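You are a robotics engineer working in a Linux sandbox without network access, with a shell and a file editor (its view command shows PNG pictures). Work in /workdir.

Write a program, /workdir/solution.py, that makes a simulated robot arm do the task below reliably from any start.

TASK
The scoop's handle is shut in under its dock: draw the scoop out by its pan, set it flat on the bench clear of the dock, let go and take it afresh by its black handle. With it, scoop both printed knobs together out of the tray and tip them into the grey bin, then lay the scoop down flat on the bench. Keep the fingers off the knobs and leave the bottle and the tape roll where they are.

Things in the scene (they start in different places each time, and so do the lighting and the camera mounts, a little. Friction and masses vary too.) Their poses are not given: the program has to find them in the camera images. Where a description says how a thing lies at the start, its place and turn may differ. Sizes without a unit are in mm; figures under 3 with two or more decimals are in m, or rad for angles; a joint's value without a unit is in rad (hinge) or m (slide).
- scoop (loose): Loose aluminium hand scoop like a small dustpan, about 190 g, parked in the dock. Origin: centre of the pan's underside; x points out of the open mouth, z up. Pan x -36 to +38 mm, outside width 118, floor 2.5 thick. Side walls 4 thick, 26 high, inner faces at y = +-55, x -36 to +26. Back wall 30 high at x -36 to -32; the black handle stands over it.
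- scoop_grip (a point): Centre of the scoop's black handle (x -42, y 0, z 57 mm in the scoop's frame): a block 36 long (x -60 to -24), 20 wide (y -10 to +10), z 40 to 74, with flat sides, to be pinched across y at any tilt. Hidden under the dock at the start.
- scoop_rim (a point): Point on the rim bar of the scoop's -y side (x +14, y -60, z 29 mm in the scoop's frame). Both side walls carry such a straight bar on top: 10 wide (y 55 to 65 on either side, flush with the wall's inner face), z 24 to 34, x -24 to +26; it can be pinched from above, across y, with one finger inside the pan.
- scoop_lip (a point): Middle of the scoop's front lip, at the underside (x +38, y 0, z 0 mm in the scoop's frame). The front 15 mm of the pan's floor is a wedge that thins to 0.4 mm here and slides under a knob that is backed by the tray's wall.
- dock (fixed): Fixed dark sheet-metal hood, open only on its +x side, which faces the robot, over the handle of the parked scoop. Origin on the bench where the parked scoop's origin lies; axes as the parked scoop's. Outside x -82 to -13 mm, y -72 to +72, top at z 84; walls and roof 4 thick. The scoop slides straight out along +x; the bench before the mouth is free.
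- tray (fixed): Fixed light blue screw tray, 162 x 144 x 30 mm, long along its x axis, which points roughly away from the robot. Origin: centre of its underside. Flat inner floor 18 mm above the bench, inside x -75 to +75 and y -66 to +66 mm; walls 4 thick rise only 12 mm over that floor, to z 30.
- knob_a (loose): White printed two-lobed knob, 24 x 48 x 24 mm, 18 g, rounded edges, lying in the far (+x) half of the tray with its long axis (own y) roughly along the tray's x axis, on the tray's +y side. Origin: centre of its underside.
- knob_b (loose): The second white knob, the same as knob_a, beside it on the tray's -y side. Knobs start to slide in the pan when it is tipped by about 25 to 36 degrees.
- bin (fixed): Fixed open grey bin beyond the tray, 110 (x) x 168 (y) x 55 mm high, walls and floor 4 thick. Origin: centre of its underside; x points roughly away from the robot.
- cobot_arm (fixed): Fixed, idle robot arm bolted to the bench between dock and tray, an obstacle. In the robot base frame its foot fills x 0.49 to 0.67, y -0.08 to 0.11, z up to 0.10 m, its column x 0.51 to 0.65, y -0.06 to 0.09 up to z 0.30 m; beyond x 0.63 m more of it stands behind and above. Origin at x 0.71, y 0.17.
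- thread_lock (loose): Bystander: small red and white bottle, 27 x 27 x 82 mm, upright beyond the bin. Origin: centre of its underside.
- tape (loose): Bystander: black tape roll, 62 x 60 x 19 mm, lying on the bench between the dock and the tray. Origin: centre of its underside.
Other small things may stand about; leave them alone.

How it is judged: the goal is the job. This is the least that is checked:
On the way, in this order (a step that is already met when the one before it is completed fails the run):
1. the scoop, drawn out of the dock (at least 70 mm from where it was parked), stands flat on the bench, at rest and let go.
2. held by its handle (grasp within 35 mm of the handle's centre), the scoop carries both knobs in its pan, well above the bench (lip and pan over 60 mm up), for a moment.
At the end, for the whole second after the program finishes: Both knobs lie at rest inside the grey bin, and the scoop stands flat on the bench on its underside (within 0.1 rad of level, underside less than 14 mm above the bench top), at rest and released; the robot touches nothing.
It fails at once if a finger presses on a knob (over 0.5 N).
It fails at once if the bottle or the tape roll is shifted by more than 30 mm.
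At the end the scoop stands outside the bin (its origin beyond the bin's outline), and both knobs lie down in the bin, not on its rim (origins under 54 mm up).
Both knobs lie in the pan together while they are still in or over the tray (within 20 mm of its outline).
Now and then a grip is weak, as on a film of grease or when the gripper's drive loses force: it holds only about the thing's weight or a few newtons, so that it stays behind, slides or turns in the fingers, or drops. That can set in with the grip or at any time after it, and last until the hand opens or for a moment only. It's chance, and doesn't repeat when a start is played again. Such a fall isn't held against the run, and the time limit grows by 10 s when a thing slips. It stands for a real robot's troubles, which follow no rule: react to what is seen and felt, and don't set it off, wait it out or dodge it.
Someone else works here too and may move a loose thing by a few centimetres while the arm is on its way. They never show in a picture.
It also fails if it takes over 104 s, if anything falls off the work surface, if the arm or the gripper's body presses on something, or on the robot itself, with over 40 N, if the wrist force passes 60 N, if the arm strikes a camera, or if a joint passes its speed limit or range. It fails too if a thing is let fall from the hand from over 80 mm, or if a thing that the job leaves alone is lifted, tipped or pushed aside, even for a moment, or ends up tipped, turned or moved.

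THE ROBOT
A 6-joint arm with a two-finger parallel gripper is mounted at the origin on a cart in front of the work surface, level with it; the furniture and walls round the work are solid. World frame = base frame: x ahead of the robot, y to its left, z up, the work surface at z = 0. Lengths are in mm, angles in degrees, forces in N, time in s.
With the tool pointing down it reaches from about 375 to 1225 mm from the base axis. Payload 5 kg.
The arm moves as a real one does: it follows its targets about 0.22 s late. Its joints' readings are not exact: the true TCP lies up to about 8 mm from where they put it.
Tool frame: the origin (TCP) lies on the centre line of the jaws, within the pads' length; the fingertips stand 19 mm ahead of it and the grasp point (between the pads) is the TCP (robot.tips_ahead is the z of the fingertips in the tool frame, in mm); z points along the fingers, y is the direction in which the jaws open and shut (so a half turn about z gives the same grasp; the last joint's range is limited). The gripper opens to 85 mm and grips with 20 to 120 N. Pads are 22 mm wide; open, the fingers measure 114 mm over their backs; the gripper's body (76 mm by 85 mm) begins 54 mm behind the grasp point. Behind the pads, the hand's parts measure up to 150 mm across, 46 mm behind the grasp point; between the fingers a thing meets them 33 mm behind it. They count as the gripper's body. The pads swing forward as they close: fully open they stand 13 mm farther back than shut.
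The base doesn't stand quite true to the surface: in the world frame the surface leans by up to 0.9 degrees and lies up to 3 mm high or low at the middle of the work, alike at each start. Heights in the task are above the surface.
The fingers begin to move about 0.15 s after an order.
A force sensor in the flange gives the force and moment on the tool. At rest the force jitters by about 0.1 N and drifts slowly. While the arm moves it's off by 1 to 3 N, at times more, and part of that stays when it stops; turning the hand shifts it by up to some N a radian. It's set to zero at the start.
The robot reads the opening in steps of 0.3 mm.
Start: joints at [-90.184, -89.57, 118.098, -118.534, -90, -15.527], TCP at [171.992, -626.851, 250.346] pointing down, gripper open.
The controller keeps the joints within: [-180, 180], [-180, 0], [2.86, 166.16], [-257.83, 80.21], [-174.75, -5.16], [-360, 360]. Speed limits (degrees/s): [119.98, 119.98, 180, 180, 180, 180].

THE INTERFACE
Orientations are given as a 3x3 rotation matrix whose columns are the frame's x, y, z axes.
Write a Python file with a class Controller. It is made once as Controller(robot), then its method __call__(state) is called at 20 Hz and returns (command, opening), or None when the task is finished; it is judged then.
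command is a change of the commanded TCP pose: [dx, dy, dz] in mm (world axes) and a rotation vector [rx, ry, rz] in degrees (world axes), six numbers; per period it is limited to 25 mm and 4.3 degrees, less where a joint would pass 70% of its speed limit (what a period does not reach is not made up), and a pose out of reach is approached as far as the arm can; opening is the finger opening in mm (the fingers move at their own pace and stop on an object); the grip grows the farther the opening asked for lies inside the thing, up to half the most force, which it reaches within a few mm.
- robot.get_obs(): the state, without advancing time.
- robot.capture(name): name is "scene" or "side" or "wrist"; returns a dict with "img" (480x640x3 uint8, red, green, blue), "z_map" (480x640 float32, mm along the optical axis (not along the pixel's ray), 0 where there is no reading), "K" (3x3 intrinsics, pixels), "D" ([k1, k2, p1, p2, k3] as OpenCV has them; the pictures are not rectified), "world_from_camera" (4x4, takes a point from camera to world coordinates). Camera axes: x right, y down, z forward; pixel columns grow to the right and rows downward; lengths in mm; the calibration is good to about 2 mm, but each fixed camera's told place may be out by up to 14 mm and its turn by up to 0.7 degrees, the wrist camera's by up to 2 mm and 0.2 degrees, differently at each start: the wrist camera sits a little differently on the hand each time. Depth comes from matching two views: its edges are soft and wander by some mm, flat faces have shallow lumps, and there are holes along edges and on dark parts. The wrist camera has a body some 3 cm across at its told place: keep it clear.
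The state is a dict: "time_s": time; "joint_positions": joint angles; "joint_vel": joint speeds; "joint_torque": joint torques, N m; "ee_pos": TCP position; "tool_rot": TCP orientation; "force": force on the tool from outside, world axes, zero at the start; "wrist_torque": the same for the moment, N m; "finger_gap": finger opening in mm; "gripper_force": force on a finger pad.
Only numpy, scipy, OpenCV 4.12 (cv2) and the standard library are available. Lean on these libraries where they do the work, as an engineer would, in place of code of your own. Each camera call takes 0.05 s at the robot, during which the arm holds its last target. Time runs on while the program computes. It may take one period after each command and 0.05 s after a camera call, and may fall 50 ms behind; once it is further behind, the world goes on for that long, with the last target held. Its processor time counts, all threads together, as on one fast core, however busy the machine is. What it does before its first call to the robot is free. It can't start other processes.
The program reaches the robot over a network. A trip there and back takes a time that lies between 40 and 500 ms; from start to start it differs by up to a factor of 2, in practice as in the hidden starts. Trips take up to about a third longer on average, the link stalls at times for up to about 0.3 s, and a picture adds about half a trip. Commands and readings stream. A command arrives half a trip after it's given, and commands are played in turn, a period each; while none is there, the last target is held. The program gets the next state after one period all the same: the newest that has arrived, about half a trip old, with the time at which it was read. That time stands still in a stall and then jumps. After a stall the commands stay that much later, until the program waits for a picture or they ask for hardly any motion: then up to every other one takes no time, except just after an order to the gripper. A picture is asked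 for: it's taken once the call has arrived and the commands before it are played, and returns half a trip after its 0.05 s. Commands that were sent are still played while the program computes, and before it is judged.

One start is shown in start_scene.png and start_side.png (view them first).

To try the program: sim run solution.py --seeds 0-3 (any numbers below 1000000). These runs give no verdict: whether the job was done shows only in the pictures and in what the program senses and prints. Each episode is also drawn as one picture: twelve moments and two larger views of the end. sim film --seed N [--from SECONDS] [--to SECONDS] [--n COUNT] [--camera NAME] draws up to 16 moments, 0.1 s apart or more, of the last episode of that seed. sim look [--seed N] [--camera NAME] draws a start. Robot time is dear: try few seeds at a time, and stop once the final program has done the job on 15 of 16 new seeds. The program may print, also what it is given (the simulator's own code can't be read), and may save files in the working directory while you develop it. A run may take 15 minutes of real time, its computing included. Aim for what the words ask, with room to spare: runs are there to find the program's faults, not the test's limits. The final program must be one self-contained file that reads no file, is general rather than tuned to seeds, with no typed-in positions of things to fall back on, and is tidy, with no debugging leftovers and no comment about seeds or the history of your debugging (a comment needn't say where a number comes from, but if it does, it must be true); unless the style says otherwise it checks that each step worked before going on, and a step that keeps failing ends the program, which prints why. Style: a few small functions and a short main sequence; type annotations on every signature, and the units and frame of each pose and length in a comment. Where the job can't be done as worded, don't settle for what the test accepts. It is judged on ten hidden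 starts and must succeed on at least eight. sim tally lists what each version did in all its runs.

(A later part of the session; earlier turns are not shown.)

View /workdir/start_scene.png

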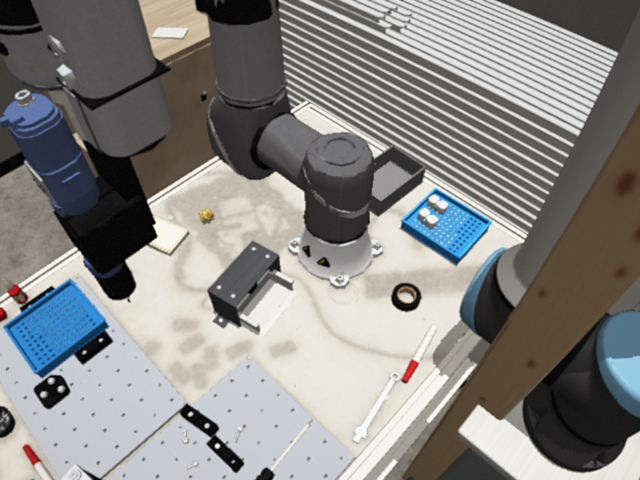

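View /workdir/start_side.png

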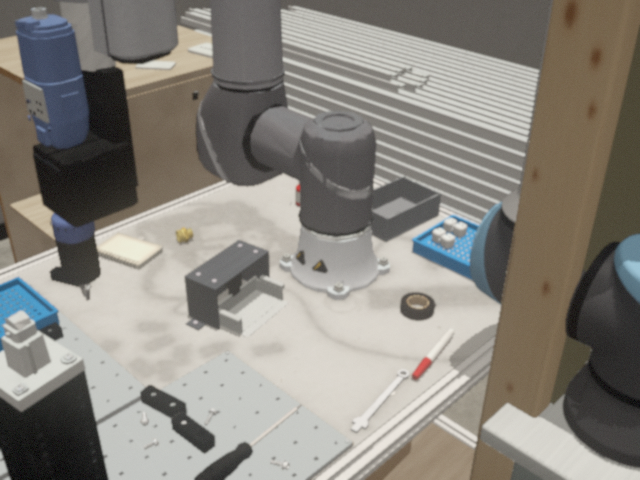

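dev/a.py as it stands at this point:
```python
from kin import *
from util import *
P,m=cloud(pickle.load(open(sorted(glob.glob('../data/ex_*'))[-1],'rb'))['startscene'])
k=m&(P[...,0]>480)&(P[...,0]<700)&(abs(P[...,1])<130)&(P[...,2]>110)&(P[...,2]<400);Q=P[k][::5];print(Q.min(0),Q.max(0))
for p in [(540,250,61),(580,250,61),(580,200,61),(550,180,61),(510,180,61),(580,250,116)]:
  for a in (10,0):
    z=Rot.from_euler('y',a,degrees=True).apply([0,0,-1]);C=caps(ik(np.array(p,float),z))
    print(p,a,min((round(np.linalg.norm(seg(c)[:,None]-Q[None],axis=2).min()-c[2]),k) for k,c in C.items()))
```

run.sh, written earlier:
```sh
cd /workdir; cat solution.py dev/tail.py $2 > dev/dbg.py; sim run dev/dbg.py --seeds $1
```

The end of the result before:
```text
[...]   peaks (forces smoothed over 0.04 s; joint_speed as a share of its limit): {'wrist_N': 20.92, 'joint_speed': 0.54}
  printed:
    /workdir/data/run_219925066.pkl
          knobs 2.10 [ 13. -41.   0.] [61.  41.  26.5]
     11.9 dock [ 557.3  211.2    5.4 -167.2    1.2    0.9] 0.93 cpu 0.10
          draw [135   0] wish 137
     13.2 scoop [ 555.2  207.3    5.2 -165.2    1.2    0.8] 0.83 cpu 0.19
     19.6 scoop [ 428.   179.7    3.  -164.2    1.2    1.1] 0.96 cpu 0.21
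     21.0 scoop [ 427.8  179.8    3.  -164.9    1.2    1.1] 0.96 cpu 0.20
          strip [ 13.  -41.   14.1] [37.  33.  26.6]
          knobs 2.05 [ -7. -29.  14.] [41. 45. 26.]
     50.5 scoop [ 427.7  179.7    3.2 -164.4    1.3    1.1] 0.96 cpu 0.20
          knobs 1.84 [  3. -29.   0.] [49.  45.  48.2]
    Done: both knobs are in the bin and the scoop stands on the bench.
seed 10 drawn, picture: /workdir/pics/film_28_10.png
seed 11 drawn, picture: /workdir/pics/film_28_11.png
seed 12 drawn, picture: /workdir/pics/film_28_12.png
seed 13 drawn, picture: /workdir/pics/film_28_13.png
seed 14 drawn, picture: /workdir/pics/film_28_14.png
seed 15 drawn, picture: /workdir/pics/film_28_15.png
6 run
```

```bash
cd /workdir/dev; cat > a.py <<'E'
import pickle,cv2,numpy as np,glob
ims=[cv2.resize(pickle.load(open(f,'rb'))['pics'][-1][2]['img'][40:400,100:580,::-1],(400,300)) for f in sorted(glob.glob('../data/run_*'))]
ims.append(ims[0]*0)
cv2.imwrite('../pics/w.png',np.vstack([np.hstack(ims[:4]),np.hstack(ims[4:8])]))
E
python3 a.py; cat ../solution.py; awk 'length>110' ../solution.py
```

View /workdir/pics/w.png

```text
"""Draw the scoop from its dock, scoop two knobs out of the tray and tip them into the bin.

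Lengths are in mm, angles in degrees, forces in N. A pose is a 4x4 matrix and is in the world
(robot base) frame unless its comment names another. A thing's own frame is the task's.
"""
from collections.abc import Callable, Generator
from itertools import pairwise, product
from typing import Any, NamedTuple

import cv2
import numpy as np
from numpy.linalg import inv, norm
from scipy import ndimage
from scipy.optimize import least_squares
from scipy.spatial import cKDTree
from scipy.spatial.transform import Rotation, Slerp

Array = np.ndarray
Steps = Generator[tuple[Array, float], None, Any]  # yields one (command, opening) per period


def boxes(*spans: tuple[float, ...]) -> Array:
    """(x0, x1, y0, y1, z0, z1) spans, each with its mirror image in y, as (n, 3, 2)."""
    mirrored = [(x0, x1, -y1, -y0, z0, z1) for x0, x1, y0, y1, z0, z1 in spans]
    return np.unique(np.array([*spans, *mirrored], float), axis=0).reshape(-1, 3, 2)


# Shapes in mm, each in its own frame.
BENCH = (-999, 999, -999, 999, 0, 0)
SCOOP = boxes((-32, 23, -55, 55, 0, 2.5), (23, 38, -59, 59, 0, 1.5), (-36, -32, -59, 59, 0, 30),
              (-32, 26, 55, 59, 0, 26), (-24, 26, 55, 65, 24, 34), (-60, -24, -10, 10, 40, 74))
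DOCK = boxes((-82, -13, -72, 72, 80, 84), (-82, -13, 68, 72, 0, 80), BENCH)
TRAY = boxes((-75, 75, -66, 66, 0, 18), (-81, 81, 66, 72, 0, 30), (75, 81, -66, 66, 0, 30),
             (-81, -75, -66, 66, 0, 30), BENCH)
BIN = boxes((-51, 51, -80, 80, 0, 4), (-55, 55, 80, 84, 0, 55), (51, 55, -80, 80, 0, 55),
            (-55, -51, -80, 80, 0, 55))


class Failed(Exception):
    """A step cannot be done; the program ends with this message."""


class Slipped(Exception):
    """The scoop has moved in the fingers and must be taken afresh."""


class Dropped(Exception):
    """The scoop is not in the fingers; `scoop` is its last known pose."""

    def __init__(self, scoop: Array) -> None:
        super().__init__()
        self.scoop = scoop


# ---------------------------------------------------------------- geometry

def pose(x: float = 0, y: float = 0, z: float = 0,
         yaw: float = 0, pitch: float = 0, roll: float = 0) -> Array:
    """Pose at (x, y, z) mm, turned about z, then its own y (pitch dips x), then its own x."""
    result = np.eye(4)
    result[:3, :3] = Rotation.from_euler("ZYX", [yaw, pitch, roll], degrees=True).as_matrix()
    result[:3, 3] = x, y, z
    return result


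def apply(frame: Array, points: Array) -> Array:
    """Points (mm) given in `frame`, expressed in that frame's parent."""
    return points @ frame[:3, :3].T + frame[:3, 3]


def heading(frame: Array) -> float:
    """Yaw of a frame, -270 to 90 degrees, read from its y axis so that pitch has no effect."""
    side = frame[:3, 1]
    return (np.degrees(np.arctan2(-side[0], side[1])) + 270) % 360 - 270


def dip(frame: Array) -> float:
    """How far a frame's x axis points below the level, in degrees."""
    return float(np.degrees(np.arcsin(-frame[2, 0])))


def angle(frame: Array) -> float:
    """How far a pose is turned, in degrees."""
    return float(np.degrees(Rotation.from_matrix(frame[:3, :3]).magnitude()))


def smooth_path(stops: list[Array], speed: float, turn: float) -> Array:
    """One pose per period through the stops at mm/s and degrees/s, with eased ends and corners."""
    corners = np.array(stops)
    legs = [max(norm((b - a)[:3, 3]) / speed, angle(inv(a) @ b) / turn, 1e-3) for a, b in pairwise(stops)]
    times = np.r_[0, np.cumsum(legs)]
    clock = np.arange(-2 * PERIOD, times[-1] + 4 * PERIOD, PERIOD).clip(0, times[-1])
    places = np.column_stack([np.interp(clock, times, axis) for axis in corners[:, :3, 3].T])
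    eased = ndimage.uniform_filter1d(np.column_stack([places, clock]), 7, axis=0, mode="nearest")
    turns = Slerp(times, Rotation.from_matrix(corners[:, :3, :3]))
    path = np.tile(np.eye(4), (len(clock), 1, 1))
    path[:, :3, 3] = eased[:, :3]
    path[:, :3, :3] = turns(eased[:, 3].clip(0, times[-1])).as_matrix()
    return path


# In the scoop's frame.
LIP = pose(38)
GRIP = pose(-42, 0, 62)  # where the fingertips end level with the handle's underside
UNDERSIDE = np.array(list(product((-36, 38), (-59, 59), (0,))), float)  # the pan's corners
HANDLE_TILT = -10
HANDLE = GRIP @ pose(pitch=HANDLE_TILT)  # hand on the handle, leaning back so the camera sees ahead
RIM = pose(16, -60, 37, pitch=18)  # hand on the rim bar, leaning away from the dock

# Hand poses for looking at a thing, each in that thing's frame.
TRAY_VIEW = pose(0, -8, 135)
BIN_VIEW = pose(-30, -8, 165, pitch=-10)
DOCK_VIEW = pose(15, -8, 195, pitch=16)
FORECOURT_VIEW = pose(105, -8, 185)  # the bench before the dock's mouth
IN_TRAY = pose(-34, 0, 18)  # scoop standing in the tray's near half, tray's frame

PERIOD = 0.05  # s
TRIES = 3
TRAVEL_Z = 150  # mm, TCP height between the bench's halves
CARRY_Z = 85  # mm, height of the scoop's lowest corner before it moves sideways
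LEAST_DRAW = 95  # mm
HOVER = 55  # mm, back along the fingers from a grasp
RIM_GAP, HANDLE_GAP = 36.0, 50.0  # mm, finger openings round each grasp
CREEP = 0.12  # mm per period when feeling for a surface
TOUCH = 2.5  # N, rise in force that counts as contact
PRELOAD = 0.6  # mm past contact, which keeps the lip on the floor
KNOB_VOLUME = 26000  # mm^3


class View(NamedTuple):
    """A wrist picture: world points (mm), the camera's place (mm) and the hand's pose."""
    points: Array
    eye: Array
    hand: Array


# ---------------------------------------------------------------- perception

def cloud(picture: dict, stride: int) -> tuple[Array, Array]:
    """World points (mm) and RGB colours of every stride-th pixel that has a depth."""
    rows, cols = np.nonzero(picture["z_map"][::stride, ::stride] > 0)
    rows, cols = rows * stride, cols * stride
    pixels = np.column_stack([cols, rows]).astype(np.float32)[:, None]
    rays = cv2.undistortPoints(pixels, picture["K"], np.asarray(picture["D"]))[:, 0]
    points = np.column_stack([rays, np.ones(len(rays))]) * picture["z_map"][rows, cols, None]
    return apply(picture["world_from_camera"], points), picture["img"][rows, cols]


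def top_marks(shape: Array) -> Array:
    """Nine points on the top of each box that stands off the bench (mm, shape's frame)."""
    shares = np.array(list(product((0.05, 0.5, 0.95), (0.05, 0.5, 0.95), (1,))))
    solid = shape[shape[:, 2, 1] > 0]
    return (solid[:, None, :, 0] + shares * np.diff(solid)[:, None, :, 0]).reshape(-1, 3)


def search(points: Array, shape: Array, guesses: list[Array], reach: tuple[float, ...]) -> Array:
    """The guess, shifted by up to `reach` (x, y, z mm), whose top faces best meet the points."""
    cell, marks = 3.0, top_marks(shape)
    placed = np.array([apply(guess, marks) for guess in guesses])
    low = placed.min(axis=(0, 1)) - reach - 3 * cell
    size = ((placed.max(axis=(0, 1)) + reach + 3 * cell - low) / cell).astype(int)
    cells = np.rint((points - low) / cell).astype(int)
    empty = np.ones(size, bool)
    empty[tuple(cells[((cells >= 0) & (cells < size)).all(axis=1)].T)] = False
    miss = np.minimum(ndimage.distance_transform_edt(empty), 3).astype(np.float32).ravel()
    shifts = np.array(list(product(*(range(-int(r / cell), int(r / cell) + 1, 2) for r in reach))))
    strides = np.array([size[1] * size[2], size[2], 1])
    cost = np.array([miss[(shifts @ strides)[:, None] + index].sum(axis=1)
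                     for index in np.rint((placed - low) / cell).astype(int) @ strides])
    best, shift = np.unravel_index(cost.argmin(), cost.shape)
    return pose(*shifts[shift] * cell) @ guesses[best]


def faces_towards(shape: Array, eye: Array) -> Array:
    """The faces of a shape that turn to `eye` (mm, shape's frame), as flat boxes."""
    faces = []
    for box, axis, end in product(shape, range(3), range(2)):
        if (eye[axis] - box[axis, end]) * (2 * end - 1) > 0:
            faces.append(box.copy())
            faces[-1][axis] = box[axis, end]
    return np.array(faces)


def refine(points: Array, eye: Array, shape: Array, frame: Array) -> Array:
    """Pose of a shape after robust closest-point fitting to points seen from `eye` (world mm)."""
    def step(twist: Array) -> Array:
        result = pose(*twist[:3])
        result[:3, :3] = Rotation.from_rotvec(twist[3:], degrees=True).as_matrix()
        return result

    def offsets(twist: Array, local: Array, face: Array) -> Array:
        moved = apply(step(twist), local)
        return (moved - moved.clip(face[..., 0], face[..., 1])).ravel()

    for gate in (9, 6, 6, 4, 3, 2):
        faces = faces_towards(shape, apply(inv(frame), eye))
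        local = apply(inv(frame), points)
        gaps = norm(local[:, None] - local[:, None].clip(faces[..., 0], faces[..., 1]), axis=2)
        near = gaps.min(axis=1) < gate
        if near.sum() < 50:
            break
        fit = least_squares(offsets, np.zeros(6), args=(local[near], faces[gaps.argmin(axis=1)[near]]),
                            loss="soft_l1", f_scale=gate / 4, x_scale=5, max_nfev=6)
        frame = frame @ inv(step(fit.x))
    return frame


def support(points: Array, shape: Array, frame: Array) -> float:
    """Share of the shape's top marks that have a point within 4 mm."""
    gaps, _ = cKDTree(points).query(apply(frame, top_marks(shape)), distance_upper_bound=4)
    return float(np.isfinite(gaps).mean())


def outlines(points: Array) -> list[tuple[Array, Array]]:
    """Pose (on z = 0, x along the long side) and size (mm) of each clump of points from above."""
    cells = ((points[:, :2] - points[:, :2].min(axis=0)) / 6).astype(int)
    taken = np.zeros(cells.max(axis=0) + 1, bool)
    taken[tuple(cells.T)] = True
    labels = ndimage.label(taken)[0][tuple(cells.T)]
    found = []
    for label in np.flatnonzero(np.bincount(labels) > 150):
        centre, size, angle = cv2.minAreaRect(points[labels == label, :2].astype(np.float32))
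        found.append((pose(*centre, yaw=angle + 90 * (size[1] > size[0])), np.sort(size)[::-1]))
    return found


def levelled(picture: dict) -> tuple[Array, Array]:
    """A fixed camera's points and colours over the work area, z as height above the bench (mm)."""
    points, colours = cloud(picture, 1)
    keep = (points[:, 0] > 250) & (points[:, 0] < 800) & (abs(points[:, 1]) < 400)
    points, colours = points[keep], colours[keep]
    low = points[abs(points[:, 2]) < 30][::20]
    plane = least_squares(lambda p: low[:, :2] @ p[:2] + p[2] - low[:, 2],
                          [0, 0, np.median(low[:, 2])], loss="cauchy", f_scale=2).x
    points[:, 2] -= points[:, :2] @ plane[:2] + plane[2]
    return points, colours


def sight_dock_and_tray(picture: dict) -> tuple[Array, Array]:
    """Rough poses of the dock (left of the idle cobot) and the tray (right of it)."""
    points, colours = levelled(picture)
    blue = colours[:, 2] > 1.6 * colours[:, 0] + 10
    roofs = outlines(points[(abs(points[:, 2] - 84) < 8) & (points[:, 1] > 110)])
    trays = outlines(points[(abs(points[:, 2] - 24) < 12) & (points[:, 1] < -80) & blue])
    if not roofs or not trays:
        raise Failed("the scene camera does not show both the dock and the tray")
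    roof = min(roofs, key=lambda found: norm(found[1] - (144, 69)))[0]
    tray = min(trays, key=lambda found: norm(found[1] - (162, 144)))[0]
    return (pose(*roof[:3, 3], yaw=heading(roof) % 180 - 270) @ pose(47.5),
            pose(*tray[:3, 3], yaw=(heading(tray) + 45) % 90 - 45))


def locate(view: View, shape: Array, guesses: list[Array], reach: tuple[float, ...],
           least_support: float = 0.55) -> Array | None:
    """Pose of a shape within `reach` (x, y, z mm) of a guess, or None if it is not there."""
    frame = search(view.points, shape, guesses, reach)
    margin = 90 if shape[:, 0, 1].max() == BENCH[1] else 15  # mm; the bench fixes the tilt
    span = np.percentile(top_marks(shape), (0, 100), axis=0).T + (-margin, margin)
    around = apply(frame, within(view, frame, span.ravel()))
    frame = refine(around[::1 + len(around) // 5000], view.eye, shape, frame)
    return frame if support(view.points, shape, frame) > least_support else None


def within(view: View, frame: Array, span: tuple[float, ...]) -> Array:
    """The points seen in a box (x0, x1, y0, y1, z0, z1 mm) of `frame`, in that frame."""
    local = apply(inv(frame), view.points)
    return local[((local > span[::2]) & (local < span[1::2])).all(axis=1)]


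def lumps(view: View, floor: Array, span: tuple[float, ...]) -> Array:
    """(x, y, height) mm of the 2 mm cells that knobs cover in a span (x0, x1, y0, y1) of a floor."""
    points = within(view, floor, (*span, 14, 56))
    heights = np.zeros((np.diff(span)[::2] // 2 + 1).astype(int))
    np.maximum.at(heights, tuple(((points[:, :2] - span[::2]) // 2).astype(int).T), points[:, 2])
    solid = ndimage.binary_opening(ndimage.binary_closing(heights > 0), np.ones((5, 5)))
    return np.column_stack([np.argwhere(solid) * 2 + span[::2] + 1, heights[solid]])


def count_knobs(view: View, floor: Array, span: tuple[float, ...]) -> int:
    """Number of knobs in a span of a floor, by their volume, so whichever way up they are."""
    return round(lumps(view, floor, span)[:, 2].sum() * 4 / KNOB_VOLUME)


def find_scoop(view: View, near: Array) -> Array | None:
    """Pose of the loose scoop: upright and close to `near`, or else tumbled further about."""
    level = pose(*near[:3, 3], yaw=heading(near))
    upright = [level @ pose(yaw=yaw) for yaw in range(-40, 41, 5)]
    found = locate(view, SCOOP, upright, (60, 60, 12), least_support=0.78)
    if found is None:
        turns = product(range(-48, 49, 12), range(-60, 61, 12), (-12, 0, 12))
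        found = locate(view, SCOOP, [level @ pose(0, 0, 18, *turn) for turn in turns], (66, 66, 30))
    return found


def clear_spot(picture: dict, spot: Array, offset: Array) -> Array:
    """`spot`, or the nearest pose to it with nothing in the way; `offset` corrects the picture (mm)."""
    points = levelled(picture)[0]
    things = apply(inv(spot), points[(points[:, 2] > 15) & (points[:, 2] < 100)] + offset)
    for shift in sorted(product(range(0, 41, 10), range(-50, 51, 10)), key=norm):
        if (abs(things[:, :2] - shift) < (45, 68)).all(axis=1).sum() < 20:
            return spot @ pose(*shift)
    raise Failed("there is no room to lay the scoop down")


# ---------------------------------------------------------------- arm

class Arm:
    """Moves the hand frame: origin at the TCP, x to the camera's side, z up the wrist."""

    def __init__(self, robot: Any) -> None:
        self.robot = robot
        self.state = robot.get_obs()
        self.target = self.measured()  # commanded hand pose
        self.mount = inv(self.target) @ robot.capture("wrist")["world_from_camera"]  # hand frame
        self.opening = 85.0  # mm
        self.held: Array | None = None  # scoop pose in the hand frame, while held by its handle
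< truncated lines 317-363 >
... > 40:
            rise = max(rise, CARRY_Z - apply(start @ self.held, UNDERSIDE)[:, 2].min())
        yield from self.move(pose(z=max(rise, 0)) @ start, *route, goal)

    def touch_down(self, depth: float) -> Steps:
        """Creep down by up to `depth` mm; True if the hand then bears lightly on something."""
        free = self.state["force"][2]
        yield from self.wait(0.7, lambda: self.state["force"][2] - free > 4 * TOUCH)
        if self.state["force"][2] - free > 4 * TOUCH:  # struck it before the creep began
            return False
        free = self.state["force"][2]
        for _ in range(round(depth / CREEP)):
            yield from self.step(pose(z=-CREEP) @ self.target)
            if self.state["force"][2] - free > TOUCH:
                overshoot = self.state["ee_pos"][2] - self.target[2, 3]
                yield from self.step(pose(z=overshoot - PRELOAD) @ self.target)
                return True
        return False

    def grasp(self, width: float) -> Steps:
        """Close the fingers; True if they stop on something `width` mm wide."""
        yield from self.wait(0.1)
        self.opening = 0.0
        yield from self.wait(2.5, lambda: self.state["finger_gap"] < width + 2)
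        yield from self.wait(0.15)
        return abs(self.state["finger_gap"] - width) < 4

    def release(self, gap: float) -> Steps:
        """Open the fingers to `gap` mm."""
        self.held, self.opening = None, gap
        yield from self.wait(2.5, lambda: self.state["finger_gap"] > gap - 6)

    def look(self) -> Steps:
        """Let the arm settle and return the wrist camera's View."""
        yield from self.wait(0.3)
        picture = self.robot.capture("wrist")
        camera = picture["world_from_camera"]
        return View(cloud(picture, 2)[0], camera[:3, 3], camera @ inv(self.mount))


# ---------------------------------------------------------------- steps of the job

def leave_home(arm: Arm) -> Steps:
    """Turn away from the bench's corner post, fold the arm in and swing past inside the post."""
    def folded(swing: float, reach: float, z: float, yaw: float) -> Array:
        return pose(yaw=swing) @ pose(reach, 174, z, yaw)  # the wrist is 174 mm left of the arm

    yield from arm.move(folded(-101, 627, 250, 6), folded(-101, 290, 220, -20),
                        folded(-82, 290, 220, -20), folded(-62, 310, 220, -8))


def inspect(arm: Arm, name: str, shape: Array, guess: Array, viewpoint: Array) -> Steps:
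    """Pose of a fixed thing and the View of it, seen from `viewpoint` (hand pose, thing's frame)."""
    for attempt in range(TRIES):
        yield from arm.travel(pose(z=20 * attempt) @ guess @ viewpoint)
        view = yield from arm.look()
        found = locate(view, shape, [guess @ pose(yaw=a) for a in range(-20, 21, 4)], (42, 42, 12))
        if found is not None:
            return found, view
    raise Failed(f"the {name} is not to be seen")


def seek_scoop(arm: Arm, near: Array) -> Steps:
    """Back the open hand off and return the pose of the loose scoop, expected at about `near`."""
    yield from arm.move(pose(z=HOVER) @ arm.target)
    for ahead in (0, -90, 60):
        place = pose(*near[:3, 3], yaw=heading(near)) @ pose(ahead)
        yield from arm.move(place @ pose(-30, 0, 150 + abs(ahead) / 3))
        scoop = find_scoop((yield from arm.look()), place)
        if scoop is not None:
            return scoop
    raise Failed("the scoop is not to be seen")


def approach(arm: Arm, scoop: Array, grasp: Array, gap: float) -> Steps:
    """Hover over a grasp (hand pose, scoop's frame) until the scoop is seen to stay put there."""
    yield from arm.release(gap)
    for _ in range(TRIES):
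        if (scoop @ grasp)[2, 2] < 0.7:
            raise Failed("the scoop lies where the hand cannot take it")
        yield from arm.travel(scoop @ grasp @ pose(z=HOVER))
        expected, scoop = scoop, find_scoop((yield from arm.look()), scoop)
        if scoop is None:
            scoop = yield from seek_scoop(arm, expected)
        elif norm((scoop @ grasp - expected @ grasp)[:3, 3]) < 10:
            return scoop
    raise Failed("the scoop does not stay put")


def draw_target(view: View, dock: Array) -> Array:
    """Where to draw the scoop (x, y mm, dock's frame): past the cobot's column, clear of things."""
    things = within(view, dock, (62, 230, -100, 100, 6, 100))
    wish = dock[0, 3] - 420
    options = product(range(LEAST_DRAW, 161, 5), range(-20, 21, 5))
    for x, y in sorted(options, key=lambda option: abs(option[0] - wish) + 2 * abs(option[1])):
        if ((things[:, 0] < x + 52) & (abs(things[:, 1] - y) < 72)).sum() < 20:
            return np.array([x, y])
    return np.array([LEAST_DRAW, 0])


def draw_out(arm: Arm, dock: Array, scoop: Array, target: Array) -> Steps:
    """Pull the scoop by its rim to `target` (x, y mm, dock's frame), let go and return its pose."""
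    for _ in range(TRIES + 1):
        scoop = yield from approach(arm, scoop, RIM, RIM_GAP)
        yield from arm.move(scoop @ RIM @ pose(z=HOVER - 15), scoop @ RIM, speed=90)
        if (yield from arm.grasp(10)):
            along = scoop @ pose(yaw=heading(dock) - heading(scoop))  # the dock's axes at the scoop
            x, y = target - (inv(dock) @ scoop)[:2, 3]
            slides = (0, 0, 1.5), (min(x, 28), 0, 1.5), (min(x, 55), y, 1.5), (x, y, 1.5), (x, y, 0.5)
            yield from arm.move(*(along @ pose(*slide) @ inv(along) @ scoop @ RIM for slide in slides),
                                speed=80, limit=30)
            yield from arm.wait(0.25)
        yield from arm.release(RIM_GAP)
        scoop = yield from seek_scoop(arm, arm.target @ inv(RIM) @ pose(-15))
        if (inv(dock) @ scoop)[0, 3] > target[0] - 12:
            return scoop
        print("The scoop stayed behind; drawing it again.")
    raise Failed("the scoop does not come out of its dock")


def measure_grip(arm: Arm) -> Steps:
    """Measure the scoop's pose in the hand anew; returns the View."""
    view = yield from arm.look()
    turned = [view.hand @ inv(HANDLE) @ GRIP @ pose(pitch=a) @ inv(GRIP) for a in range(-60, 76, 5)]
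    scoop = locate(view, SCOOP, turned, (18, 18, 24))
    if scoop is None:
        raise Dropped(view.hand @ arm.held)
    arm.held = inv(view.hand) @ scoop
    return view


def sits_well(held: Array) -> bool:
    """Whether the scoop (pose in the hand frame) is still much as it was grasped."""
    error = inv(GRIP) @ HANDLE @ held @ GRIP
    return angle(error) < 9 and norm(error[:3, 3]) < 10


def check_grip(arm: Arm) -> Steps:
    """Measure the grip and return the View and the number of knobs in the pan."""
    view = yield from measure_grip(arm)
    if not sits_well(arm.held):
        raise Slipped("the scoop has moved in the fingers")
    if arm.state["gripper_force"] < 35:
        raise Slipped("the grip is weak")
    return view, count_knobs(view, view.hand @ arm.held @ pose(z=2.5), (-26, 58, -54, 54))


def take_handle(arm: Arm, dock: Array, scoop: Array) -> Steps:
    """Grasp the scoop by its handle, lift it a little and return the knobs in the pan."""
    grasp = HANDLE @ pose(pitch=max(-10 - dip(scoop), 0))  # steeper on a scoop lying on its back
    scoop = yield from approach(arm, scoop, grasp, HANDLE_GAP)
    if norm((inv(dock) @ scoop @ GRIP)[:2, 3]) < 28:
        scoop = yield from draw_out(arm, dock, scoop, np.array([LEAST_DRAW, 0]))
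        scoop = yield from approach(arm, scoop, grasp, HANDLE_GAP)
    yield from arm.move(scoop @ grasp @ pose(z=HOVER - 15), scoop @ grasp, speed=90)
    if not (yield from arm.grasp(20)):
        raise Dropped(scoop)
    arm.held = inv(grasp)
    yield from arm.move(pose(z=20) @ arm.target, speed=70)
    return (yield from check_grip(arm))[1]


def sweep(arm: Arm, floor: Array, view: View) -> Steps:
    """Slide the lip along the tray's floor (a pose) under the knobs, to the far wall, and lift."""
    lip = arm.held @ LIP
    knobs = lumps(view, floor, (-40, 74, -68, 68))
    start, side = -35.0, 0.0  # mm, floor's frame
    if len(knobs):
        low, high = knobs.min(axis=0), knobs.max(axis=0)
        start, side = np.clip(low[0] - 14, -35, -5), np.clip((low[1] + high[1]) / 2, -4, 4)
    pitch = np.degrees(np.arctan2(17, 75 + start))  # keeps the pan above the near wall
    yield from arm.move(floor @ pose(start, side, 25, pitch=pitch),
                        floor @ pose(start, side, 2.5, pitch=pitch), speed=100, part=lip)
    if not (yield from arm.touch_down(9)):
        yield from arm.move(pose(z=30) @ arm.target)
        return
    level = (inv(floor) @ arm.target @ lip)[2, 3]
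    yield from arm.move(floor @ pose(15, side, level, pitch=7), floor @ pose(72, side, level, pitch=5),
                        speed=30, turn=20, part=lip, limit=22)
    end = (inv(floor) @ arm.target @ lip)[0, 3]
    yield from arm.move(floor @ pose(end - 2, side, 6), floor @ pose(end - 10, side, 26, pitch=-8),
                        floor @ pose(42, side, 40, pitch=-8), speed=60, turn=25, part=lip)


def load(arm: Arm, tray: Array, wanted: int) -> Steps:
    """Scoop in the tray until the pan holds `wanted` knobs."""
    floor = tray @ pose(z=18)
    for _ in range(TRIES):
        yield from arm.travel(floor @ pose(-25, 0, 80) @ inv(arm.held @ LIP))
        view, loaded = yield from check_grip(arm)
        if loaded < wanted:
            yield from sweep(arm, floor, view)
            _, loaded = yield from check_grip(arm)
        if loaded >= wanted:
            return
        print(f"The pan holds {loaded} of {wanted} knobs; scooping again.")
    raise Failed("the knobs do not come into the pan")


def tip_into(arm: Arm, grey_bin: Array, empty: bool) -> Steps:
    """Lower the loaded pan into the bin, tip it and draw it back from under the knobs."""
    def steer_lip(*stops: tuple[float, float, float], speed: float) -> Steps:
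        """Take the lip through (x mm, z mm, pitch) in the bin's frame."""
        goals = [grey_bin @ pose(x, 0, z, pitch=pitch) for x, z, pitch in stops]
        yield from arm.move(*goals, speed=speed, turn=40, part=arm.held @ LIP)

    for low in (13 if empty else 36, 36):  # mm; the lip stays above a knob that already lies there
        lip = inv(grey_bin) @ arm.target @ arm.held @ LIP
        x, y, z = lip[:3, 3]
        if x > -51 and z < 55:  # already inside: go on from here
            low, tipped = max(z, 13), dip(lip) + 5
        else:
            yield from arm.move(grey_bin @ pose(x, y, 90, pitch=-8), grey_bin @ pose(25, 0, 90, pitch=-8),
                                speed=160, part=arm.held @ LIP)
            tipped = -1
        tipping = (33, 68, 0), (33, low + 24, 3), (31, low + 4, 18), (28, low, 32), (5, low, 41)
        yield from steer_lip(*(stop for stop in tipping if stop[2] > tipped), (-14, low, 53), speed=70)
        yield from arm.wait(0.2)
        yield from steer_lip((-26, low + 20, 53), (-26, 80, 45), (-10, 110, 10), speed=80)
        if (yield from check_grip(arm))[1] == 0:
            return
    raise Failed("the knobs do not leave the pan")


def set_down(arm: Arm, spot: Array) -> Steps:
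    """Lower the scoop to `spot` and let go; one that has turned goes down edge first."""
    yield from arm.travel(spot @ pose(z=75) @ HANDLE)
    yield from measure_grip(arm)
    scoop = np.eye(4)  # its attitude on the way down, spot's frame
    if not sits_well(arm.held):
        turned = HANDLE @ arm.held
        scoop = pose(pitch=np.clip(-dip(turned), 0, 35)) @ turned
    x, y, _ = (LIP - scoop @ LIP)[:3, 3]
    goal = spot @ pose(x, y, 0.7 - apply(scoop, UNDERSIDE)[:, 2].min()) @ scoop
    yield from arm.move(goal @ inv(scoop) @ pose(z=15) @ scoop, speed=120, part=arm.held)
    yield from arm.move(goal, speed=40, part=arm.held, limit=15)
    yield from arm.wait(0.25)
    yield from arm.release(HANDLE_GAP)


def let_go(arm: Arm, spot: Array) -> Steps:
    """Set the scoop down at `spot`; returns about where it is, there or where it fell."""
    try:
        yield from set_down(arm, spot)
        return spot
    except Dropped as fall:
        return (yield from after_drop(arm, fall))


def after_drop(arm: Arm, fall: Dropped) -> Steps:
    """Open the hand and return the level pose on the bench under where the scoop was lost."""
    print("The scoop is not in the fingers; looking for it.")
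    yield from arm.release(HANDLE_GAP)
    return pose(*fall.scoop[:2, 3], 10, heading(fall.scoop))


def stands_on_bench(scoop: Array, spot: Array, grey_bin: Array) -> bool:
    """Whether the scoop stands flat on the bench (z = 0 in the frame `spot`), outside the bin."""
    local = inv(spot) @ scoop
    return local[2, 2] > 0.997 and local[2, 3] < 8 and norm((scoop - grey_bin)[:2, 3]) > 100


def job(arm: Arm) -> Steps:
    """The main sequence."""
    rough_dock, tray = sight_dock_and_tray(arm.robot.capture("scene"))
    yield from leave_home(arm)
    tray, _ = yield from inspect(arm, "tray", TRAY, tray, TRAY_VIEW)
    grey_bin, _ = yield from inspect(arm, "bin", BIN, tray @ pose(160), BIN_VIEW)
    yield from arm.travel(rough_dock @ FORECOURT_VIEW)
    forecourt = yield from arm.look()
    dock, _ = yield from inspect(arm, "dock", DOCK, rough_dock, DOCK_VIEW)
    scoop = spot = yield from draw_out(arm, dock, dock, draw_target(forecourt, dock))

    wanted = 2  # knobs still to be scooped
    for _ in range(TRIES + 2):
        try:
            loaded = yield from take_handle(arm, dock, scoop)
            if wanted:
                yield from load(arm, tray, wanted)
            if wanted or loaded:
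                empty, wanted = wanted == 2, 0
                yield from tip_into(arm, grey_bin, empty)
                spot = clear_spot(arm.robot.capture("scene"), spot, (dock - rough_dock)[:3, 3])
            scoop = yield from let_go(arm, spot)
        except Dropped as fall:
            scoop = yield from after_drop(arm, fall)
        except Slipped as slip:
            print(f"Taking the scoop afresh: {slip}.")
            scoop = yield from let_go(arm, spot if arm.target[1, 3] > 0 else tray @ IN_TRAY)
        scoop = yield from seek_scoop(arm, scoop)
        if not wanted and stands_on_bench(scoop, spot, grey_bin):
            _, view = yield from inspect(arm, "bin", BIN, grey_bin, BIN_VIEW)
            wanted = max(2 - count_knobs(view, grey_bin @ pose(z=4), (-50, 50, -78, 78)), 0)
            if not wanted:
                print("Done: both knobs are in the bin and the scoop stands on the bench.")
                return
    raise Failed("the scoop keeps slipping")


class Controller:
    """Plays the job one period at a time."""

    def __init__(self, robot: Any) -> None:
        self.arm = Arm(robot)
        self.steps = job(self.arm)

    def __call__(self, state: dict) -> tuple[Array, float] | None:
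        self.arm.state = state
        try:
            return next(self.steps, None)
        except Failed as reason:
            print(f"Stopped: {reason}.")
            return None
```

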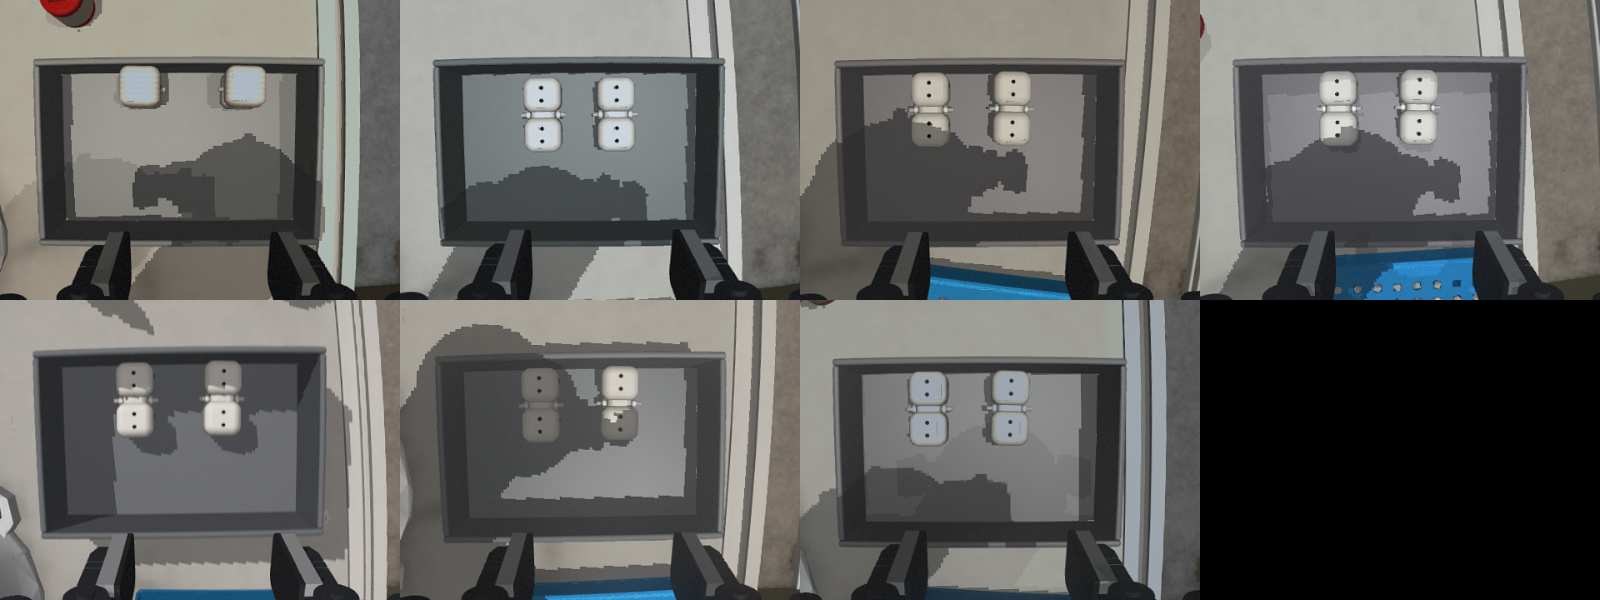

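```bash
cd /workdir; python3 - <<'E'
s=open('solution.py').read()
def rep(a,b):
    global s
    assert a in s,a
    s=s.replace(a,b)
def between(a,b,new):
    global s
    s=s[:s.index(a)]+new+s[s.index(b):]
rep('''    cells = ((points[:, :2] - points[:, :2].min(axis=0)) / 6)''','''    if not len(points):
        return []
    cells = ((points[:, :2] - points[:, :2].min(axis=0)) / 6)''')
rep("centre, size, angle = cv2","centre, size, yaw = cv2");rep("yaw=angle + 90","yaw=yaw + 90")
rep('''    hand: Array

''','''    hand: Array


class Layout(NamedTuple):
    """Poses of the fixed things, and what to add to the scene camera's points (world mm)."""
    dock: Array
    tray: Array
    grey_bin: Array
    scene_offset: Array

''')
rep("# In the scoop's frame.","# Poses and points in the scoop's frame, mm.")
rep("# Hand poses for looking at a thing, each in that thing's frame.","# Hand poses for looking at a thing, mm in that thing's frame.")
rep('''IN_TRAY = pose(-34, 0, 18)  # scoop standing in the tray's near half, tray's frame''','''
IN_TRAY = pose(-34, 0, 18)  # the scoop standing in the tray's near half, mm in the tray's frame''')
rep('''        return pose(yaw=swing) @''','''        """Hand pose `reach` mm out and `z` mm up with the base joint at `swing`, turned by `yaw`."""
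        return pose(yaw=swing) @''')
rep("def seek_scoop",'''def survey(arm: Arm) -> Steps:
    """Go out and look at the fixed things; returns their Layout and a View before the dock."""
    rough_dock, rough_tray = sight_dock_and_tray(arm.robot.capture("scene"))
    yield from leave_home(arm)
    tray, _ = yield from inspect(arm, "tray", TRAY, rough_tray, TRAY_VIEW)
    grey_bin, _ = yield from inspect(arm, "bin", BIN, tray @ pose(160), BIN_VIEW)
    yield from arm.travel(rough_dock @ FORECOURT_VIEW)
    forecourt = yield from arm.look()
    dock, _ = yield from inspect(arm, "dock", DOCK, rough_dock, DOCK_VIEW)
    return Layout(dock, tray, grey_bin, (dock - rough_dock)[:3, 3]), forecourt


def seek_scoop''')
rep("    wish = dock[0, 3] - 420\n","    wish = dock[0, 3] - 420  # at world x = 420 mm the wrist has room on all sides\n")
rep('''    if norm((inv(dock) @ scoop @ GRIP)[:2, 3]) < 28:
''','''    if norm((inv(dock) @ scoop @ GRIP)[:2, 3]) < 28:  # the handle has been pushed back to the hood
''')
between("def job","class Controller",'''def transfer(arm: Arm, layout: Layout, spot: Array) -> Steps:
    """Use the scoop standing at `spot`, afresh after each slip, until the knobs are in the bin."""
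    dock, tray, grey_bin, scene_offset = layout
    scoop, wanted = spot, 2  # wanted: knobs still to be scooped
    for _ in range(TRIES + 2):
        try:
            loaded = yield from take_handle(arm, dock, scoop)
            if wanted:
                yield from load(arm, tray, wanted)
            if wanted or loaded:
                empty, wanted = wanted == 2, 0
                yield from tip_into(arm, grey_bin, empty)
                spot = clear_spot(arm.robot.capture("scene"), spot, scene_offset)
            scoop = yield from let_go(arm, spot)
        except Dropped as fall:
            scoop = yield from after_drop(arm, fall)
        except Slipped as slip:
            print(f"Taking the scoop afresh: {slip}.")
            scoop = yield from let_go(arm, spot if arm.target[1, 3] > 0 else tray @ IN_TRAY)
        scoop = yield from seek_scoop(arm, scoop)
        if not wanted and stands_on_bench(scoop, spot, grey_bin):
            _, view = yield from inspect(arm, "bin", BIN, grey_bin, BIN_VIEW)
            wanted = max(2 - count_knobs(view, grey_bin @ pose(z=4), (-50, 50, -78, 78)), 0)
            if not wanted:
                return
    raise Failed("the scoop keeps slipping")


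def job(arm: Arm) -> Steps:
    """The main sequence."""
    layout, forecourt = yield from survey(arm)
    spot = yield from draw_out(arm, layout.dock, layout.dock, draw_target(forecourt, layout.dock))
    yield from transfer(arm, layout, spot)
    print("Done: both knobs are in the bin and the scoop stands on the bench.")


''')
rep("def refine(points: Array, eye: Array, shape: Array, frame: Array) -> Array:","def refine(points: Array, eye: Array, shape: Array, frame: Array) -> Array:")
rep("    for gate in (9, 6, 6, 4, 3, 2):","    for gate in (9, 6, 6, 4, 3, 2):  # mm")
open('solution.py','w').write(s)
E
cat > dev/i4.py <<'E'

# test rig: leave the scoop on its back once, and declare a slip once when loaded
_th=take_handle;_n=[0,0]
def take_handle(arm,dock,scoop):
    r=yield from _th(arm,dock,scoop)
    if not _n[0]:
        _n[0]=1;print('RIG: on its back')
        back=scoop@pose(-30,0,3,pitch=-46)@pose(36)
        yield from arm.move(pose(z=50)@arm.target)
        yield from arm.move(scoop@pose(20,0,90,yaw=90))  if False else iter(())
        P=pose(390,170,scoop[2,3],-90)
        yield from arm.move(P@pose(0,0,60),P@pose(0,0,40,pitch=-50)@pose(36),P@pose(0,0,2,pitch=-50)@pose(36),speed=100,part=arm.held)
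        yield from arm.wait(.4)
        raise Dropped(arm.target@arm.held)
    return r
_cg=check_grip
def check_grip(arm):
    r=yield from _cg(arm)
    if r[1]==2 and not _n[1]:
        _n[1]=1;raise Slipped('RIG')
    return r
E
rm data/run_*; sh dev/run.sh 11 dev/i4.py
```

```text
seed 11: ran (93.3 s, 2.28 s of it while the program computed)
  peaks (forces smoothed over 0.04 s; joint_speed as a share of its limit): {'wrist_N': 6.65, 'joint_speed': 0.55}
  printed:
    /workdir/data/run_220158300.pkl
      5.2 tray [ 496.4 -208.1    7.4   -5.7   -1.1   -1.1] 0.84 cpu 0.16
          knobs 2.00 [ 19. -39.  14.] [69.  39.  26.3]
      6.8 bin [ 687.9 -187.5   10.5   -4.5   -1.2   -1.1] 1.00 cpu 0.12
     12.2 dock [ 601.   244.1    5.4 -178.3    1.2    0.4] 0.96 cpu 0.16
          draw [160   0] wish 181
     13.7 scoop [ 597.4  245.8    4.8 -177.1    1.3    0.3] 0.86 cpu 0.14
     20.5 scoop [ 441.9  240.     1.9 -177.     1.1    0.4] 0.93 cpu 0.22
     22.1 scoop [ 440.9  239.7    1.4 -177.1    1.3    0.6] 0.94 cpu 0.15
    RIG: on its back
    The scoop is not in the fingers; looking for it.
     31.9 scoop None 0.53 cpu 0.13
     31.9 scoop [389.9 152.5  33.2 -91.8 -59.7   2.1] 0.96 cpu 0.56
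     33.6 scoop None 0.49 cpu 0.16
     33.6 scoop [389.8 154.   32.4 -92.2 -59.6   2.3] 0.99 cpu 0.70
     37.2 held [  0.1  -0.8  -0.9   0.5 -49.8  -0.2] 0.96
    Taking the scoop afresh: the scoop has moved in the fingers.
     39.8 held [  0.1  -0.7  -0.8   0.4 -49.8  -0.2] 0.96
     44.5 scoop [ 438.7  239.8    2.  -175.9    1.1    0.5] 0.97 cpu 0.19
     45.7 scoop [ 438.2  239.6    1.4 -176.3    1.2    0.6] 0.94 cpu 0.20
          strip [ 19.  -39.   15.7] [35.  35.  26.8]
          knobs 1.99 [ -5.  -35.   14.1] [41.  43.  25.9]
    Taking the scoop afresh: RIG.
     65.9 scoop [ 462.1 -204.5   25.6   -5.6   -1.2   -1.1] 0.96 cpu 0.21
     67.1 scoop [ 462.  -204.7   25.3   -5.7   -1.1   -1.1] 0.96 cpu 0.18
          knobs 2.01 [ -5. -35.   0.] [41.  43.  26.6]
          knobs 1.97 [ -7. -35.   0.] [39.  41.  26.4]
          spot shift [0. 0.] offset [15.5  2.7  5.4]
     87.2 scoop [ 441.6  240.4    2.  -176.5    1.1    0.5] 0.96 cpu 0.18
     91.5 bin [ 688.1 -187.    10.7   -4.6   -1.2   -1.1] 1.00 cpu 0.15
          knobs 1.87 [  3. -35.   0.] [49. 41. 27.]
    Done: both knobs are in the bin and the scoop stands on the bench.
seed 11 drawn, picture: /workdir/pics/film_29_11.png
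1 run
```

```bash
cd /workdir; sim run solution.py --seeds 100-107
```

```text
seed 100: ran (65.38 s, 0.96 s of it while the program computed)
  peaks (forces smoothed over 0.04 s; joint_speed as a share of its limit): {'wrist_N': 8.96, 'joint_speed': 0.53}
  printed:
    Taking the scoop afresh: the scoop has moved in the fingers.
    The scoop is not in the fingers; looking for it.
    Done: both knobs are in the bin and the scoop stands on the bench.
seed 101: ran (57.23 s, 0.72 s of it while the program computed)
  peaks (forces smoothed over 0.04 s; joint_speed as a share of its limit): {'wrist_N': 7.21, 'joint_speed': 0.55}
  printed:
    Done: both knobs are in the bin and the scoop stands on the bench.
seed 102: ran (57.93 s, 0.71 s of it while the program computed)
  peaks (forces smoothed over 0.04 s; joint_speed as a share of its limit): {'wrist_N': 6.48, 'joint_speed': 0.58}
  printed:
    Done: both knobs are in the bin and the scoop stands on the bench.
seed 103: ran (57.22 s, 0.64 s of it while the program computed)
  peaks (forces smoothed over 0.04 s; joint_speed as a share of its limit): {'wrist_N': 9.5, 'joint_speed': 0.54}
  printed:
    Done: both knobs are in the bin and the scoop stands on the bench.
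seed 104: ran (55.74 s, 0.88 s of it while the program computed)
  peaks (forces smoothed over 0.04 s; joint_speed as a share of its limit): {'wrist_N': 7.16, 'joint_speed': 0.54}
  printed:
    Done: both knobs are in the bin and the scoop stands on the bench.
seed 105: ran (56.01 s, 0.99 s of it while the program computed)
  peaks (forces smoothed over 0.04 s; joint_speed as a share of its limit): {'wrist_N': 11.78, 'joint_speed': 0.54}
  printed:
    Done: both knobs are in the bin and the scoop stands on the bench.
seed 106: ran (56.63 s, 0.73 s of it while the program computed)
  peaks (forces smoothed over 0.04 s; joint_speed as a share of its limit): {'wrist_N': 6.42, 'joint_speed': 0.54}
  printed:
    Done: both knobs are in the bin and the scoop stands on the bench.
seed 107: ran (57.92 s, 0.78 s of it while the program computed)
  peaks (forces smoothed over 0.04 s; joint_speed as a share of its limit): {'wrist_N': 7.44, 'joint_speed': 0.57}
  printed:
    Done: both knobs are in the bin and the scoop stands on the bench.
seed 100 drawn, picture: /workdir/pics/film_37_100.png
seed 101 drawn, picture: /workdir/pics/film_37_101.png
seed 102 drawn, picture: /workdir/pics/film_37_102.png
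seed 103 drawn, picture: /workdir/pics/film_37_103.png
seed 104 drawn, picture: /workdir/pics/film_37_104.png
seed 105 drawn, picture: /workdir/pics/film_37_105.png
seed 106 drawn, picture: /workdir/pics/film_37_106.png
seed 107 drawn, picture: /workdir/pics/film_37_107.png
8 run
```

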